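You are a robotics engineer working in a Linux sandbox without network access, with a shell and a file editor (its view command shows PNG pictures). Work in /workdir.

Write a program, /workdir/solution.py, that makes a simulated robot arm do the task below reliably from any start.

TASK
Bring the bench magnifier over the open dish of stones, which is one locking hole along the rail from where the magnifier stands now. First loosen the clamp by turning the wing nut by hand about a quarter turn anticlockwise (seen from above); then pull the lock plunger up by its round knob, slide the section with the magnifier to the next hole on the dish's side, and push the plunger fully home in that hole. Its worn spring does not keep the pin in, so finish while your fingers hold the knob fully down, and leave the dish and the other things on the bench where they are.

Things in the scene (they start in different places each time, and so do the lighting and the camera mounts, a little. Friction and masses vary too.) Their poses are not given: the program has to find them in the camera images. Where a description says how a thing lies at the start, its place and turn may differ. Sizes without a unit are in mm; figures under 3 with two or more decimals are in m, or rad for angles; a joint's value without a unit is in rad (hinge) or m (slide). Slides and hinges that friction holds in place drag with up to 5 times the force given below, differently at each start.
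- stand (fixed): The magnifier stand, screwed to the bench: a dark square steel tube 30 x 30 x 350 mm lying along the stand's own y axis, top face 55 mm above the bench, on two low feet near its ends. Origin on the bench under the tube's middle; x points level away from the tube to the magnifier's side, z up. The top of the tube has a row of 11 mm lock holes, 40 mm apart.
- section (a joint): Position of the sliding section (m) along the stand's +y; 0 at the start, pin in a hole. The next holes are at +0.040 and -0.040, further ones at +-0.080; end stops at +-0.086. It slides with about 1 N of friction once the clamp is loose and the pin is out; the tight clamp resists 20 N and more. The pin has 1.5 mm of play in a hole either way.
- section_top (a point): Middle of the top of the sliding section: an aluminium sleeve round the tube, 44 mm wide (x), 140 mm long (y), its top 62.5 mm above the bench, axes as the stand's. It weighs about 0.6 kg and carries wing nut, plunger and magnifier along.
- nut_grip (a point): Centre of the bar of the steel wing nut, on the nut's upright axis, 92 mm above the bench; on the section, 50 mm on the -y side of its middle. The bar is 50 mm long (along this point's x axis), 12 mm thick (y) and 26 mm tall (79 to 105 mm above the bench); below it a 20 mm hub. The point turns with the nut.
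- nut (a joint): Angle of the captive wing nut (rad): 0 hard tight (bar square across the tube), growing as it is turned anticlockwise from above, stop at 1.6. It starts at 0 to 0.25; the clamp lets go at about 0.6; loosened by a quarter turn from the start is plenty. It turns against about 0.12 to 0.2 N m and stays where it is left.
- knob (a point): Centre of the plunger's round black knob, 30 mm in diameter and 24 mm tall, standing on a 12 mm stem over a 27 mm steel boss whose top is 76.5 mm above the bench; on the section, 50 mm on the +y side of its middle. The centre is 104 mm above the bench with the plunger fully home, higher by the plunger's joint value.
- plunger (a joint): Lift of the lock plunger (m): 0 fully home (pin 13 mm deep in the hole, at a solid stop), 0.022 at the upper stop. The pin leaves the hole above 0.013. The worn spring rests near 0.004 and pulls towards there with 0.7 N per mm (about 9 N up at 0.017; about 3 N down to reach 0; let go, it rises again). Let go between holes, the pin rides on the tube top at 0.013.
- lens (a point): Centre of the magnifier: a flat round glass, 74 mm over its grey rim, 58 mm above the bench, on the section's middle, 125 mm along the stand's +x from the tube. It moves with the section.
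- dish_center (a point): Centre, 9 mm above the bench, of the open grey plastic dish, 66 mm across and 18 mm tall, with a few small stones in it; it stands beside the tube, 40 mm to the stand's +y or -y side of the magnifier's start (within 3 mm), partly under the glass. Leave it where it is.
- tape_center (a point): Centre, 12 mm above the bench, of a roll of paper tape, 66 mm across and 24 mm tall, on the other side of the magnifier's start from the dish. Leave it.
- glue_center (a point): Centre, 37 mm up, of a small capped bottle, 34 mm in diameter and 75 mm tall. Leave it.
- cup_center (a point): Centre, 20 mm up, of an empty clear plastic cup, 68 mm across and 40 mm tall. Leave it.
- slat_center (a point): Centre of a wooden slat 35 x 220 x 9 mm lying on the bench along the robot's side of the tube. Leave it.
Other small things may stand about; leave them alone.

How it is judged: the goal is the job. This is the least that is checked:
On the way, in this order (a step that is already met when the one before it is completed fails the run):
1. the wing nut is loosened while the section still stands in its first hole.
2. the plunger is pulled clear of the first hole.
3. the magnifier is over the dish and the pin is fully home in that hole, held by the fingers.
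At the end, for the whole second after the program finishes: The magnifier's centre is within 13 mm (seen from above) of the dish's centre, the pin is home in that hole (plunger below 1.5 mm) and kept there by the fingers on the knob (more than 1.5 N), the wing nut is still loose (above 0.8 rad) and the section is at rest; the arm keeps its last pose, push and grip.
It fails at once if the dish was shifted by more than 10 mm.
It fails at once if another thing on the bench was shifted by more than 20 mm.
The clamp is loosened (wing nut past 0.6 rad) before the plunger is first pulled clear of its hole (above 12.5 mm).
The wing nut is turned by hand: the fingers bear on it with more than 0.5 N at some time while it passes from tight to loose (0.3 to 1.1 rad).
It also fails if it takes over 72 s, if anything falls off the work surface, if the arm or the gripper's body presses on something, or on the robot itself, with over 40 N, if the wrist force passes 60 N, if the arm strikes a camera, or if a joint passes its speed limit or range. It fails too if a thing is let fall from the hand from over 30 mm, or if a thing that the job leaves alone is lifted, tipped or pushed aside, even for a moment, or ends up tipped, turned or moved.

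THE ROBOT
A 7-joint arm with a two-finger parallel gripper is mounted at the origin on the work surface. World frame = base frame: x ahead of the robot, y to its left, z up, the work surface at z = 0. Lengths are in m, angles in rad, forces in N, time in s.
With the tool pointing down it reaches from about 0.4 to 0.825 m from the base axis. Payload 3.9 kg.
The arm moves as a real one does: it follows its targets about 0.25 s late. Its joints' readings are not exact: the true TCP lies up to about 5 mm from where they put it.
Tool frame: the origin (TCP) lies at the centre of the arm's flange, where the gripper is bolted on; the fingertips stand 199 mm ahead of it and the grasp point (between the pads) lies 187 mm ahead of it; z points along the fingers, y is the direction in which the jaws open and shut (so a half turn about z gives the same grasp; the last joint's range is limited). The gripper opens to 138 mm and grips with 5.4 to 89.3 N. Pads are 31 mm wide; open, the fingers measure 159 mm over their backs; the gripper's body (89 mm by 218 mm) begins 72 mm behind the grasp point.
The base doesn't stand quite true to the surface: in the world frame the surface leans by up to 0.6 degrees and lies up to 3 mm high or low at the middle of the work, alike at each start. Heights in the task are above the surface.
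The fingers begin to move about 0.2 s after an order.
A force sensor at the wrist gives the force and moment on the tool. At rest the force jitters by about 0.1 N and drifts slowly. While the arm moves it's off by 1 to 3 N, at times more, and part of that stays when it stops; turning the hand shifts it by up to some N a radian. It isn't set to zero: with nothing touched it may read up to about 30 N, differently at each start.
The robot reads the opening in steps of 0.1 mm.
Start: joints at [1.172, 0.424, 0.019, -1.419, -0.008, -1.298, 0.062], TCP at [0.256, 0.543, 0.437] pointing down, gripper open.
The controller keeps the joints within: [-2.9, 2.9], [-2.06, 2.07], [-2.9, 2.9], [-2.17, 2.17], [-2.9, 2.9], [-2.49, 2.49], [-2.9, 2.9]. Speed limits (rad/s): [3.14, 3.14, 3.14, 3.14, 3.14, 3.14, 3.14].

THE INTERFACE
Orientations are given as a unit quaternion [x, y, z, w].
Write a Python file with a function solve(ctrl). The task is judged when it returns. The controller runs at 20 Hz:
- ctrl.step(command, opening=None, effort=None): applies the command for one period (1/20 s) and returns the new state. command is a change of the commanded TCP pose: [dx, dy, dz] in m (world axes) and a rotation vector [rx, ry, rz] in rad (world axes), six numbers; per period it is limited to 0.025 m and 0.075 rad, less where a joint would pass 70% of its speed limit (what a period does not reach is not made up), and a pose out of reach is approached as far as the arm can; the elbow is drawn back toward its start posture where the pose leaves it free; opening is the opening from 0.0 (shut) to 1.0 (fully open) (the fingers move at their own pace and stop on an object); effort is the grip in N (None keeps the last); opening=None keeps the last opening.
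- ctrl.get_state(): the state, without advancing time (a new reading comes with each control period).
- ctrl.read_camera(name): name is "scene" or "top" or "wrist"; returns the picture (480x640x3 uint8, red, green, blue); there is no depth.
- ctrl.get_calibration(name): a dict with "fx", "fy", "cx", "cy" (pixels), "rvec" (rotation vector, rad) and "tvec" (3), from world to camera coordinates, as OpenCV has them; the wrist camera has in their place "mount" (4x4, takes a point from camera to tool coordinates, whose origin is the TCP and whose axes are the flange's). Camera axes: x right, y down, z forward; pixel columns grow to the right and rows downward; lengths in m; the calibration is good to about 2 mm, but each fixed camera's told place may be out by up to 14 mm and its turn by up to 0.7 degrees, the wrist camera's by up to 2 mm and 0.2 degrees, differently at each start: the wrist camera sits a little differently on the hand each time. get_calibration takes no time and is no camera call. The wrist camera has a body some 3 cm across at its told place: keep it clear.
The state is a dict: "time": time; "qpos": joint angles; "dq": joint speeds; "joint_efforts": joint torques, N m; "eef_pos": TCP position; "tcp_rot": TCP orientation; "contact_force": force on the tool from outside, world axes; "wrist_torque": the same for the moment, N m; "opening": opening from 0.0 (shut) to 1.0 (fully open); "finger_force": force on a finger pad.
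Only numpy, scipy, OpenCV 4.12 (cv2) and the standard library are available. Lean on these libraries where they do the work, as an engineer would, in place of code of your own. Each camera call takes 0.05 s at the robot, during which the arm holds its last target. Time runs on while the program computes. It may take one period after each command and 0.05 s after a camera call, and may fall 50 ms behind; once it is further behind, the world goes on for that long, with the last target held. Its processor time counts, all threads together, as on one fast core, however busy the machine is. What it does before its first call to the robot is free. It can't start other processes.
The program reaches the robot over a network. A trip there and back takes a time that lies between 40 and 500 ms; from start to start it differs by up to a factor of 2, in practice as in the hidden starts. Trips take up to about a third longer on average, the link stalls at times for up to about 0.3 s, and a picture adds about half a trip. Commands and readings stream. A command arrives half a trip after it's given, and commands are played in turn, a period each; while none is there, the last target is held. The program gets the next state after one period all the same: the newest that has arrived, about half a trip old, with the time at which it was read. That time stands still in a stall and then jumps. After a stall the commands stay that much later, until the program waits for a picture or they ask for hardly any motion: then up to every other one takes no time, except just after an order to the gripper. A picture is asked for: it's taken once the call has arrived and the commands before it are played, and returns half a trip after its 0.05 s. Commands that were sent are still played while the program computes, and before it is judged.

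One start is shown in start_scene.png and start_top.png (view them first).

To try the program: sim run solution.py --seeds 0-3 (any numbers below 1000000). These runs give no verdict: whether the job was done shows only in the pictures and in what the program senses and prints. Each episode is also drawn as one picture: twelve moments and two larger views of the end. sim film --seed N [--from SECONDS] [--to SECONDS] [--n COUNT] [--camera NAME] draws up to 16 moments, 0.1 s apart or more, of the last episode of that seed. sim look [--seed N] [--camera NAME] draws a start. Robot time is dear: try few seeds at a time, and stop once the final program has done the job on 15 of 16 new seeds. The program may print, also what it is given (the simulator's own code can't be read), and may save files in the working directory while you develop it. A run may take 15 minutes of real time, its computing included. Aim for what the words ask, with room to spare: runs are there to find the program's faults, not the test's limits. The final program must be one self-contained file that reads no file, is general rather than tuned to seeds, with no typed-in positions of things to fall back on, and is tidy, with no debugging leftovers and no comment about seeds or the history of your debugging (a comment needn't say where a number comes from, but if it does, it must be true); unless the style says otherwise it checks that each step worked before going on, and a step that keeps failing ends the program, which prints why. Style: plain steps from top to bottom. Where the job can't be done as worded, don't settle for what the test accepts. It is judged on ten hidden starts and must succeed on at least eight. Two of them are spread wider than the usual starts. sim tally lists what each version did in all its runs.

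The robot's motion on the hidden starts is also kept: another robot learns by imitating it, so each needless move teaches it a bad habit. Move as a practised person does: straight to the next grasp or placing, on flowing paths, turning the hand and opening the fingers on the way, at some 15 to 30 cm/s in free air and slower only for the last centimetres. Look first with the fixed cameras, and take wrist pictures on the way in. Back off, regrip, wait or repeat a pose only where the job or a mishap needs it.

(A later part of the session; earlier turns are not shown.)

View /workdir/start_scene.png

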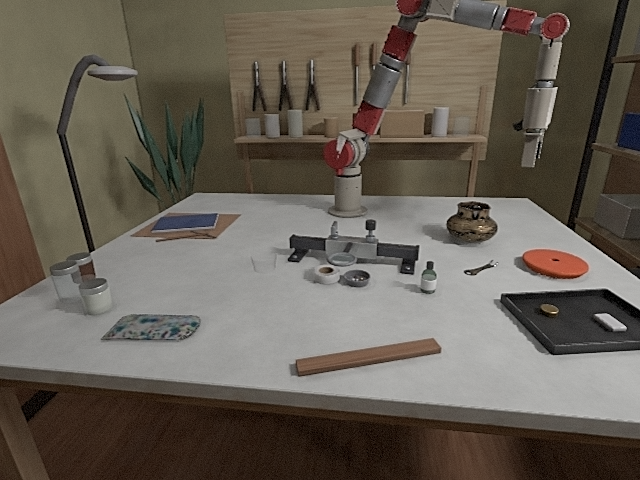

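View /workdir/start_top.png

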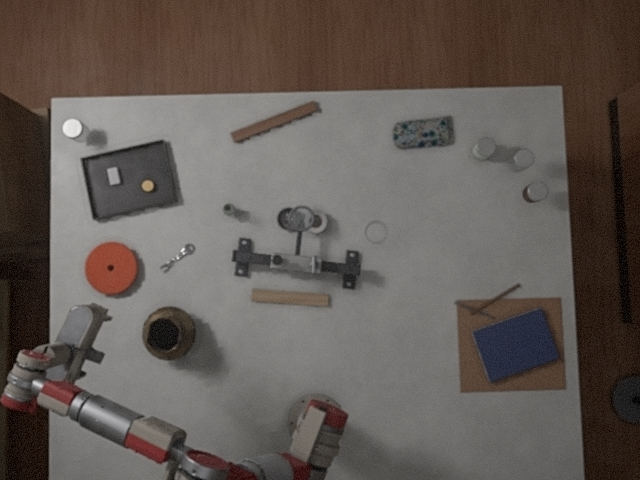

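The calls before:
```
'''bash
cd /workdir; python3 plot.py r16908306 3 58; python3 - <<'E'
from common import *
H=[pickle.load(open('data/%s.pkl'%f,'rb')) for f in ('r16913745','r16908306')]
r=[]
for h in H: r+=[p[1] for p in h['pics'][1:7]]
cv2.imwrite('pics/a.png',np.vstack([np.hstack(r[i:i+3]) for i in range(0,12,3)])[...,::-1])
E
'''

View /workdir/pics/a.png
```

```text
58 3.28 [ 425.3 -119.2  210.2] e [-16.7  41.7   3.2] y -0.20 0.077 F [ 0.4 -0.2 -1.2] Mz -0.02 o 138.0 0
61 3.42 [ 426.  -121.8  210. ] e [-13.4  22.1   2.6] y -0.21 0.038 F [-0.4 -0.6  0.4] Mz 0.01 o 138.0 0
64 3.58 [ 426. -122.  210.] e [-9.8  6.   1.8] y -0.21 0.006 F [-0.3 -0.3  0.4] Mz -0.00 o 138.0 0
67 3.73 [ 426. -122.  210.] e [-4.3  0.9  1.2] y -0.21 -0.002 F [-0.5 -0.5 -0.1] Mz -0.01 o 138.0 0
70 4.33 [ 426.  -122.1  209.9] e [ 1.  -0.2 -0.5] y -0.21 0.000 F [0. 0. 0.] Mz 0.00 o 138.0 0
73 4.47 [ 424.7 -125.   205.7] e [2.5 2.6 4.7] y -0.20 -0.007 F [0.  0.6 0.3] Mz -0.00 o 138.0 0
76 4.62 [ 420.6 -134.   192.5] e [ 6.7 11.5 18.5] y -0.18 -0.031 F [0.  0.2 0.4] Mz -0.01 o 138.0 0
79 4.73 [ 414.6 -147.5  172.8] e [13.4 24.8 38.1] y -0.14 -0.066 F [ 0.8 -0.   1.3] Mz 0.01 o 128.7 0
82 4.92 [ 408.5 -161.   153.1] e [17.4 37.1 50.6] y -0.11 -0.079 F [ 0.   0.7 -0.1] Mz -0.00 o 81.5 0
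85 5.08 [ 404.5 -170.1  139.9] e [15.3 34.5 54.3] y -0.08 -0.095 F [-0.1  0.1 -0.6] Mz -0.00 o 50.5 0
88 5.22 [ 403.2 -173.   135.7] e [13.3 29.2 47. ] y -0.07 -0.081 F [ 0.1 -0.2 -0.9] Mz -0.02 o 48.4 0
91 5.36 [ 403.1 -173.   135. ] e [ 9.4 20.8 31.8] y -0.07 -0.048 F [-0.2  1.  -0.6] Mz -0.00 o 48.3 0
94 5.52 [ 403.1 -173.   128.3] e [ 3.5  8.1 22.5] y -0.07 -0.024 F [-1.7 -0.1 -0.1] Mz -0.01 o 48.3 0
97 5.67 [ 403.1 -173.   115.1] e [-0.3 -0.8 26.5] y -0.07 -0.015 F [-0.7 -1.9 -1. ] Mz -0.01 o 48.3 0
100 5.82 [ 403.1 -173.   102. ] e [ 0.1 -0.5 35.4] y -0.07 -0.005 F [-0.2  0.1  0. ] Mz -0.01 o 48.3 0
103 5.96 [ 403.1 -173.    95.3] e [ 0.3 -0.4 37.2] y -0.07 -0.001 F [-0.9  0.5  0.1] Mz -0.01 o 48.3 0
106 6.12 [ 403.1 -173.    94.6] e [ 0.4  0.1 26.8] y -0.07 0.001 F [-0.3  0.1  0.5] Mz -0.02 o 48.3 0
109 6.28 [ 403.1 -173.    94.6] e [ 0.4  0.6 14.7] y -0.07 0.002 F [-0.1 -1.2 -0.5] Mz -0.02 o 48.3 0
112 6.42 [ 403.1 -173.    94.6] e [0.2 0.3 5.8] y -0.07 0.001 F [-0.2  0.1 -0.5] Mz -0.02 o 48.3 0
115 6.58 [ 403.1 -173.    94.6] e [ 0.1 -0.1  2. ] y -0.07 0.000 F [-0.3 -0.1 -0.6] Mz -0.02 o 48.3 0
118 6.69 [ 403.1 -173.    94.6] e [ 0.1 -0.3  1. ] y -0.07 0.000 F [-0.4  0.1 -0.4] Mz -0.01 o 48.3 0
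121 6.85 [ 403.1 -173.    94.6] e [ 0.1 -0.3  0.5] y -0.07 0.000 F [-0.1  0.   0. ] Mz -0.01 o 48.3 0
124 7.03 [ 403.1 -173.    94.6] e [ 0.1 -0.1  0.2] y -0.07 0.000 F [-0.2  0.3  0. ] Mz -0.02 o 48.3 0
127 7.60 [ 403.1 -173.    94.6] e [-0.1 -0.2 -0.2] y -0.07 -0.000 F [-0.5  0.3  0.1] Mz -0.01 o 48.3 0
130 7.75 [ 403.1 -173.    94.6] e [-0.1 -0.3 -0.3] y -0.07 -0.000 F [-0.6  0.3 -0.1] Mz -0.01 o 48.3 0
133 7.90 [ 403.1 -173.    94.6] e [-0.2 -0.3 -0.3] y -0.07 -0.000 F [-0.7  0.2 -0.1] Mz -0.01 o 47.2 0
136 8.05 [ 403.1 -173.    94.6] e [-0.2 -0.2 -0.4] y -0.07 0.002 F [0.1 0.6 1.1] Mz -0.00 o 14.4 25
139 8.19 [ 403.1 -173.    94.6] e [-0.3 -0.1 -0.3] y -0.07 0.017 F [-1.2 -1.6 -1.9] Mz 0.52 o 12.5 39
142 8.32 [ 403.1 -173.    94.6] e [-0.3 -0.1 -0.4] y -0.07 0.011 F [-1.1 -0.8  0.4] Mz 0.55 o 12.5 39
145 8.50 [ 403.1 -173.    94.6] e [-0.3 -0.1 -0.4] y -0.07 0.006 F [-1.  -1.1 -0.1] Mz 0.55 o 12.5 39
148 8.62 [ 403.1 -173.    94.6] e [-0.3 -0.1 -0.3] y -0.07 0.004 F [-0.7 -1.3 -0.3] Mz 0.56 o 12.5 39
151 8.80 [ 403.1 -173.    94.6] e [-0.3 -0.1 -0.3] y -0.07 0.001 F [-0.5 -1.2 -2.3] Mz 0.56 o 12.5 39
154 8.95 [ 403.1 -173.    94.6] e [-0.3 -0.1 -0.3] y -0.07 0.000 F [-0.4 -1.2 -3.8] Mz 0.55 o 12.5 39
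157 9.05 [ 403.1 -173.    94.6] e [-0.3 -0.1 -0.3] y -0.07 -0.002 F [-0.4 -1.4 -4.6] Mz 0.56 o 12.5 39
160 9.25 [ 403.1 -173.    94.6] e [-0.3 -0.1 -0.3] y -0.05 -0.023 F [-0.6 -1.8 -6.4] Mz 0.56 o 12.5 39
163 9.38 [ 403.1 -173.    94.6] e [-0.3 -0.1 -0.3] y 0.01 -0.081 F [-0.6 -1.6 -7.3] Mz 0.55 o 12.5 39
166 9.54 [ 403.1 -173.    94.6] e [-0.4 -0.1 -0.3] y 0.11 -0.178 F [-0.9 -2.1 -8.7] Mz 0.48 o 12.3 39
169 9.62 [ 403.1 -173.    94.6] e [-0.5 -0.1 -0.2] y 0.25 -0.310 F [-1.4 -1.9 -8.4] Mz 0.43 o 12.0 40
172 9.85 [ 403.1 -173.    94.6] e [-0.6 -0.2 -0.3] y 0.42 -0.418 F [ 0.   0.  -9.8] Mz -0.15 o 11.9 40
175 9.99 [ 403.1 -173.    94.6] e [-0.6 -0.4 -0.3] y 0.62 -0.543 F [-0.3 -0.2 -9.2] Mz -0.16 o 11.9 40
178 10.14 [ 403.1 -173.    94.6] e [-0.6 -0.6 -0.4] y 0.81 -0.623 F [  0.2  -0.3 -10.5] Mz -0.19 o 11.9 40
181 10.29 [ 403.1 -173.    94.6] e [-0.5 -0.9 -0.5] y 0.98 -0.644 F [  0.8  -1.1 -10.8] Mz -0.19 o 11.9 40
184 10.45 [ 403.1 -173.    94.6] e [-0.4 -1.3 -0.5] y 1.12 -0.600 F [  0.3  -0.2 -10.6] Mz -0.20 o 11.9 40
187 10.60 [ 403.1 -173.    94.6] e [-0.2 -1.6 -0.5] y 1.23 -0.517 F [  0.7  -0.1 -10.8] Mz -0.23 o 11.9 40
190 10.74 [ 403.1 -173.    94.6] e [ 0.  -1.9 -0.5] y 1.28 -0.409 F [  1.5  -0.2 -11. ] Mz -0.23 o 11.9 40
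193 10.89 [ 403.1 -173.    94.6] e [ 0.3 -2.  -0.5] y 1.30 -0.278 F [  0.8  -0.3 -10.1] Mz -0.21 o 11.9 40
196 11.05 [ 403.1 -173.    94.6] e [ 0.5 -2.2 -0.5] y 1.31 -0.159 F [  1.2   0.3 -10.6] Mz -0.21 o 11.9 40
199 11.18 [ 403.1 -173.    94.6] e [ 0.6 -2.2 -0.5] y 1.31 -0.092 F [  1.6  -0.3 -11.5] Mz -0.23 o 11.9 40
202 11.35 [ 403.1 -173.    94.6] e [ 0.7 -2.3 -0.5] y 1.31 -0.041 F [  1.6  -0.1 -13.1] Mz -0.22 o 11.9 40
205 11.47 [ 403.1 -173.    94.6] e [ 0.7 -2.2 -0.5] y 1.31 -0.020 F [  2.6  -1.4 -15. ] Mz -0.22 o 11.9 40
208 11.64 [ 403.1 -173.    94.6] e [ 1.  -0.9 -0.4] y 1.31 -0.005 F [  4.3  -2.8 -18.9] Mz -0.23 o 11.9 40
211 11.77 [ 403.1 -173.    94.6] e [ 1.  -0.7 -0.4] y 1.31 -0.001 F [  5.8  -3.6 -21.6] Mz -0.23 o 11.9 40
214 11.95 [ 403.1 -173.    94.6] e [ 1.  -0.6 -0.4] y 1.31 0.001 F [  7.6  -4.8 -25.1] Mz -0.23 o 11.9 40
217 12.10 [ 403.1 -173.    94.6] e [ 1.  -0.5 -0.3] y 1.31 0.001 F [  9.1  -5.6 -28.1] Mz -0.23 o 11.9 40
220 12.25 [ 403.1 -173.    94.6] e [ 1.  -0.5 -0.3] y 1.31 0.001 F [ 10.6  -6.3 -30.7] Mz -0.23 o 11.9 40
223 12.40 [ 403.1 -173.    94.6] e [ 1.  -0.4 -0.3] y 1.31 0.001 F [ 11.8  -7.  -33.1] Mz -0.23 o 11.9 40
226 12.51 [ 403.1 -173.    94.6] e [-0.1 -0.   1.7] y 1.31 0.006 F [ 2.5 -0.9  1.8] Mz -0.08 o 16.3 0
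229 12.68 [ 403.3 -172.2   94.7] e [-0.9  1.8  1.9] y 1.31 0.009 F [0.1 0.1 1. ] Mz -0.09 o 53.0 0
232 12.85 [ 405.1 -162.9   96. ] e [-2.7 -7.6  0.7] y 1.31 0.007 F [-0.2  0.7  0.5] Mz -0.10 o 57.9 0
235 12.99 [ 409.2 -141.9   98.8] e [ -6.6 -29.9  -2.9] y 1.31 0.004 F [0.4 0.4 0.1] Mz -0.09 o 58.0 0
238 13.15 [ 414.6 -114.8  102.3] e [-11.9 -57.4  -6.9] y 1.31 0.000 F [ 0.4  0.2 -0. ] Mz -0.09 o 58.0 0
241 13.29 [419.2 -90.9 105.5] e [-15.6 -79.  -10. ] y 1.31 -0.011 F [ 0.1 -0.8 -0.1] Mz -0.08 o 58.0 0
244 13.45 [421.9 -77.5 107.3] e [-10.8 -73.   -9.3] y 1.31 -0.009 F [-0.2  0.   0.2] Mz -0.10 o 58.0 0
247 13.60 [422.4 -74.9 107.6] e [ -3.3 -50.7  -6.2] y 1.31 -0.006 F [-0.3 -0.6 -0.4] Mz -0.08 o 58.0 0
250 13.75 [422.4 -74.9 107.6] e [  1.5 -25.1  -3.1] y 1.31 0.000 F [ 0.6 -0.3 -1. ] Mz -0.09 o 58.0 0
253 13.90 [422.4 -74.9 107.6] e [ 3.5 -9.  -1.1] y 1.31 0.003 F [0.6 1.3 1. ] Mz -0.09 o 58.0 0
256 14.04 [422.4 -74.9 107.6] e [ 1.1 -2.8 -0.3] y 1.31 0.002 F [-0.1  0.6 -0.1] Mz -0.09 o 58.0 0
259 14.18 [422.4 -74.9 107.6] e [ 0.4 -0.4  0. ] y 1.31 0.002 F [0.6 0.4 0.1] Mz -0.09 o 58.0 0
262 14.32 [422.4 -74.9 107.6] e [0.6 0.8 0.1] y 1.31 0.004 F [ 0.6  1.2 -0.2] Mz -0.07 o 58.0 0
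265 14.49 [422.4 -74.9 107.6] e [-0.  -0.3  0.3] y 1.31 0.002 F [ 0.6  0.4 -0.1] Mz -0.09 o 58.0 0
268 15.00 [422.4 -74.9 107.6] e [-1.1 -0.3  0.5] y 1.31 -0.000 F [ 0.3  0.7 -0.1] Mz -0.08 o 58.0 0
271 15.16 [422.4 -74.9 107.6] e [-1.2 -0.2  0.5] y 1.31 -0.000 F [ 0.2  0.8 -0.1] Mz -0.09 o 58.0 0
274 15.35 [422.4 -74.9 107.6] e [-1.2 -0.2  0.5] y 1.31 -0.000 F [ 0.1  0.8 -0.1] Mz -0.08 o 58.0 0
277 15.46 [422.4 -74.9 107.6] e [-1.3 -0.2  0.5] y 1.31 -0.000 F [0.2 0.8 0.3] Mz -0.08 o 43.0 0
280 15.65 [422.4 -74.9 107.6] e [ 0.8 -0.7  0.1] y 1.31 -0.002 F [1.3 0.3 0.7] Mz -0.13 o 29.5 40
283 15.80 [422.4 -74.9 107.6] e [ 0.8 -0.7  0.2] y 1.31 -0.002 F [ 1.7 -0.1 -0.9] Mz -0.15 o 29.5 40
286 15.94 [422.4 -74.9 107.6] e [ 0.7 -0.7  0.2] y 1.31 -0.001 F [ 2.1  0.  -1.1] Mz -0.14 o 29.5 40
289 16.05 [422.4 -74.9 107.6] e [ 0.7 -0.7  0.3] y 1.31 -0.001 F [ 2.3 -0.1 -1.1] Mz -0.16 o 29.5 40
292 16.22 [422.4 -74.9 107.6] e [ 0.7 -0.7  0.4] y 1.31 -0.001 F [ 2.8 -0.3 -1. ] Mz -0.17 o 29.5 40
295 16.40 [422.4 -74.9 107.6] e [ 0.7 -0.7  0.4] y 1.31 -0.001 F [ 3.5 -0.3 -1.2] Mz -0.16 o 29.5 40
298 16.52 [422.4 -74.9 107.7] e [ 0.7 -0.7  0.4] y 1.31 -0.001 F [ 3.8 -0.4 -1.2] Mz -0.18 o 29.5 40
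301 16.67 [422.4 -74.9 109.1] e [ 0.7 -0.7 -1. ] y 1.31 -0.001 F [ 4.2 -0.4 -1.3] Mz -0.17 o 29.5 40
304 16.79 [422.4 -74.9 113. ] e [ 0.7 -0.7 -5. ] y 1.31 -0.001 F [ 4.7 -0.6 -1.2] Mz -0.17 o 29.5 40
307 16.99 [422.4 -74.9 117.8] e [ 0.7 -0.7 -9.5] y 1.31 -0.001 F [ 5.1 -0.8 -1.6] Mz -0.18 o 29.5 40
310 17.14 [422.4 -74.9 121. ] e [  0.7  -0.7 -12.1] y 1.31 -0.001 F [ 5.1 -0.6 -2.1] Mz -0.18 o 29.5 40
313 17.28 [422.4 -74.9 121.6] e [  0.7  -0.7 -11.8] y 1.31 -0.001 F [ 5.8 -0.8 -2.5] Mz -0.18 o 29.5 40
316 17.43 [422.4 -74.9 121.6] e [ 0.7 -0.7 -9.1] y 1.31 -0.001 F [ 6.1 -0.9 -4.6] Mz -0.18 o 29.5 40
319 17.59 [422.4 -74.9 121.6] e [ 0.7 -0.7 -6. ] y 1.31 -0.001 F [ 7.2 -1.2 -6. ] Mz -0.18 o 29.5 40
322 17.74 [422.4 -74.9 121.6] e [ 0.7 -0.7 -4.5] y 1.31 -0.001 F [ 7.1 -1.5 -7.2] Mz -0.17 o 29.5 40
325 17.90 [422.4 -74.9 121.6] e [ 0.7 -0.7 -4.1] y 1.31 -0.001 F [ 6.9 -1.1 -7.4] Mz -0.18 o 29.5 40
328 18.03 [422.4 -74.9 121.6] e [ 0.7 -0.7 -3.9] y 1.31 -0.001 F [ 7.1 -1.2 -7.3] Mz -0.17 o 29.5 40
331 18.19 [422.4 -74.9 121.6] e [ 0.7 -0.7 -3.8] y 1.31 -0.001 F [ 7.4 -1.2 -7.4] Mz -0.18 o 29.5 40
334 18.34 [422.4 -74.9 121.6] e [ 0.7 -0.7 -3.8] y 1.31 -0.001 F [ 7.4 -1.1 -7.5] Mz -0.16 o 29.5 40
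337 18.49 [422.4 -74.9 121.6] e [ 0.7 -0.7 -3.7] y 1.31 -0.001 F [ 7.2 -1.  -7.5] Mz -0.18 o 29.5 40
340 18.65 [422.4 -74.9 121.6] e [ 0.7 -0.7 -3.6] y 1.31 -0.001 F [ 7.2 -1.  -7.5] Mz -0.17 o 29.5 40
343 18.77 [422.4 -74.9 121.6] e [ 0.7 -0.7 -3.6] y 1.31 -0.001 F [ 7.2 -0.9 -7.6] Mz -0.17 o 29.5 40
346 19.35 [422.2 -75.9 121.6] e [ 0.9  0.4 -3.4] y 1.31 -0.001 F [ 7.1 -1.  -7.7] Mz -0.17 o 29.5 40
349 19.51 [421.1 -81.3 121.6] e [ 1.9  5.7 -3.4] y 1.31 -0.001 F [ 7.2 -0.8 -7.7] Mz -0.17 o 29.5 40
352 19.66 [419.3 -90.9 121.6] e [ 3.8 15.3 -3.4] y 1.31 -0.000 F [ 7.3 -0.3 -7.8] Mz -0.18 o 29.5 40
355 19.80 [ 417.1 -101.7  121.6] e [ 5.9 26.1 -3.3] y 1.31 0.003 F [ 7.4 -0.1 -7.7] Mz -0.28 o 29.5 40
358 19.96 [ 415.5 -110.1  121.6] e [ 7.  31.2 -3.2] y 1.31 0.005 F [ 7.8  3.8 -8.8] Mz -0.34 o 29.5 40
361 20.12 [ 414.8 -113.8  121.6] e [ 5.9 25.4 -2.7] y 1.31 0.005 F [ 7.7  2.8 -8.2] Mz -0.35 o 29.5 40
364 20.25 [ 414.7 -114.2  121.6] e [ 4.3 17.3 -2.3] y 1.31 0.005 F [ 7.9  2.4 -8.9] Mz -0.34 o 29.5 40
367 20.41 [ 414.7 -114.2  121.6] e [ 2.8  9.6 -1.8] y 1.31 0.005 F [ 7.6  1.8 -9.2] Mz -0.33 o 29.5 40
370 20.56 [ 414.7 -114.2  121.6] e [ 2.2  6.2 -1.5] y 1.31 0.005 F [ 7.8  2.  -9.3] Mz -0.33 o 29.5 40
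373 20.72 [ 414.7 -114.2  121.6] e [ 2.   5.1 -1.4] y 1.31 0.005 F [ 7.8  2.2 -9.4] Mz -0.34 o 29.5 40
376 20.87 [ 414.7 -114.2  121.6] e [ 1.9  4.9 -1.4] y 1.31 0.005 F [ 7.6  1.9 -9.3] Mz -0.34 o 29.5 40
379 21.02 [ 414.7 -114.2  121.6] e [ 1.9  4.8 -1.4] y 1.31 0.005 F [ 7.7  2.2 -9.3] Mz -0.36 o 29.5 40
382 21.17 [ 414.7 -114.2  121.6] e [ 1.9  4.8 -1.4] y 1.31 0.005 F [ 7.6  2.1 -9.3] Mz -0.35 o 29.5 40
385 21.30 [ 414.7 -114.2  121.6] e [ 1.9  4.8 -1.4] y 1.31 0.005 F [ 7.6  2.3 -9.3] Mz -0.35 o 29.5 40
388 21.46 [ 414.7 -114.2  121.6] e [ 1.9  4.8 -1.4] y 1.31 0.005 F [ 7.7  2.2 -9.3] Mz -0.34 o 29.5 40
391 21.62 [ 414.7 -114.2  121.6] e [ 1.9  4.8 -1.4] y 1.31 0.005 F [ 7.7  2.3 -9.3] Mz -0.34 o 29.5 40
394 22.09 [ 414.7 -114.2  121.6] e [ 1.9  4.8 -1.4] y 1.31 0.005 F [ 7.7  2.  -9.3] Mz -0.34 o 29.5 40
397 22.23 [ 414.7 -114.2  120.6] e [ 1.9  4.8 -0.4] y 1.31 0.005 F [ 7.7  2.1 -9.3] Mz -0.35 o 29.5 40
400 22.38 [ 414.7 -114.2  117.4] e [1.9 4.8 2.8] y 1.31 0.005 F [ 7.8  2.2 -9.2] Mz -0.35 o 29.5 40
403 22.53 [ 414.7 -114.2  112.6] e [1.9 4.8 7.6] y 1.31 0.005 F [ 7.7  2.1 -9.3] Mz -0.36 o 29.5 40
406 22.68 [ 414.7 -114.2  107.9] e [ 1.9  4.7 11.4] y 1.31 0.005 F [ 7.1  2.3 -7.7] Mz -0.33 o 29.5 40
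409 22.83 [ 414.7 -114.2  104.7] e [ 2.   4.6 12.1] y 1.31 0.005 F [ 1.6  3.4 -6.1] Mz -0.33 o 29.5 40
412 22.98 [ 414.7 -114.2  103.7] e [ 1.8  4.  11.3] y 1.31 0.005 F [-0.3  7.6 18.5] Mz -0.32 o 29.5 40
415 23.13 [ 414.7 -114.2  103.6] e [ 1.9  3.9 10.8] y 1.31 0.005 F [-5.8 10.3 42.7] Mz -0.33 o 29.5 40
418 23.26 [ 414.7 -114.2  103.6] e [ 1.9  3.9 10.5] y 1.31 0.005 F [-8.  11.4 53. ] Mz -0.31 o 29.5 40
421 23.44 [ 414.7 -114.2  103.6] e [ 1.9  3.8 10.4] y 1.31 0.005 F [-8.3 11.3 52.5] Mz -0.30 o 29.5 40
424 23.57 [ 414.7 -114.2  103.6] e [ 1.8  3.8 10.4] y 1.31 0.005 F [-8.3 11.3 52.6] Mz -0.29 o 29.5 40
427 23.72 [ 414.7 -114.2  103.6] e [ 1.9  3.8 10.4] y 1.31 0.005 F [-8.4 11.3 52.7] Mz -0.30 o 29.5 40
```

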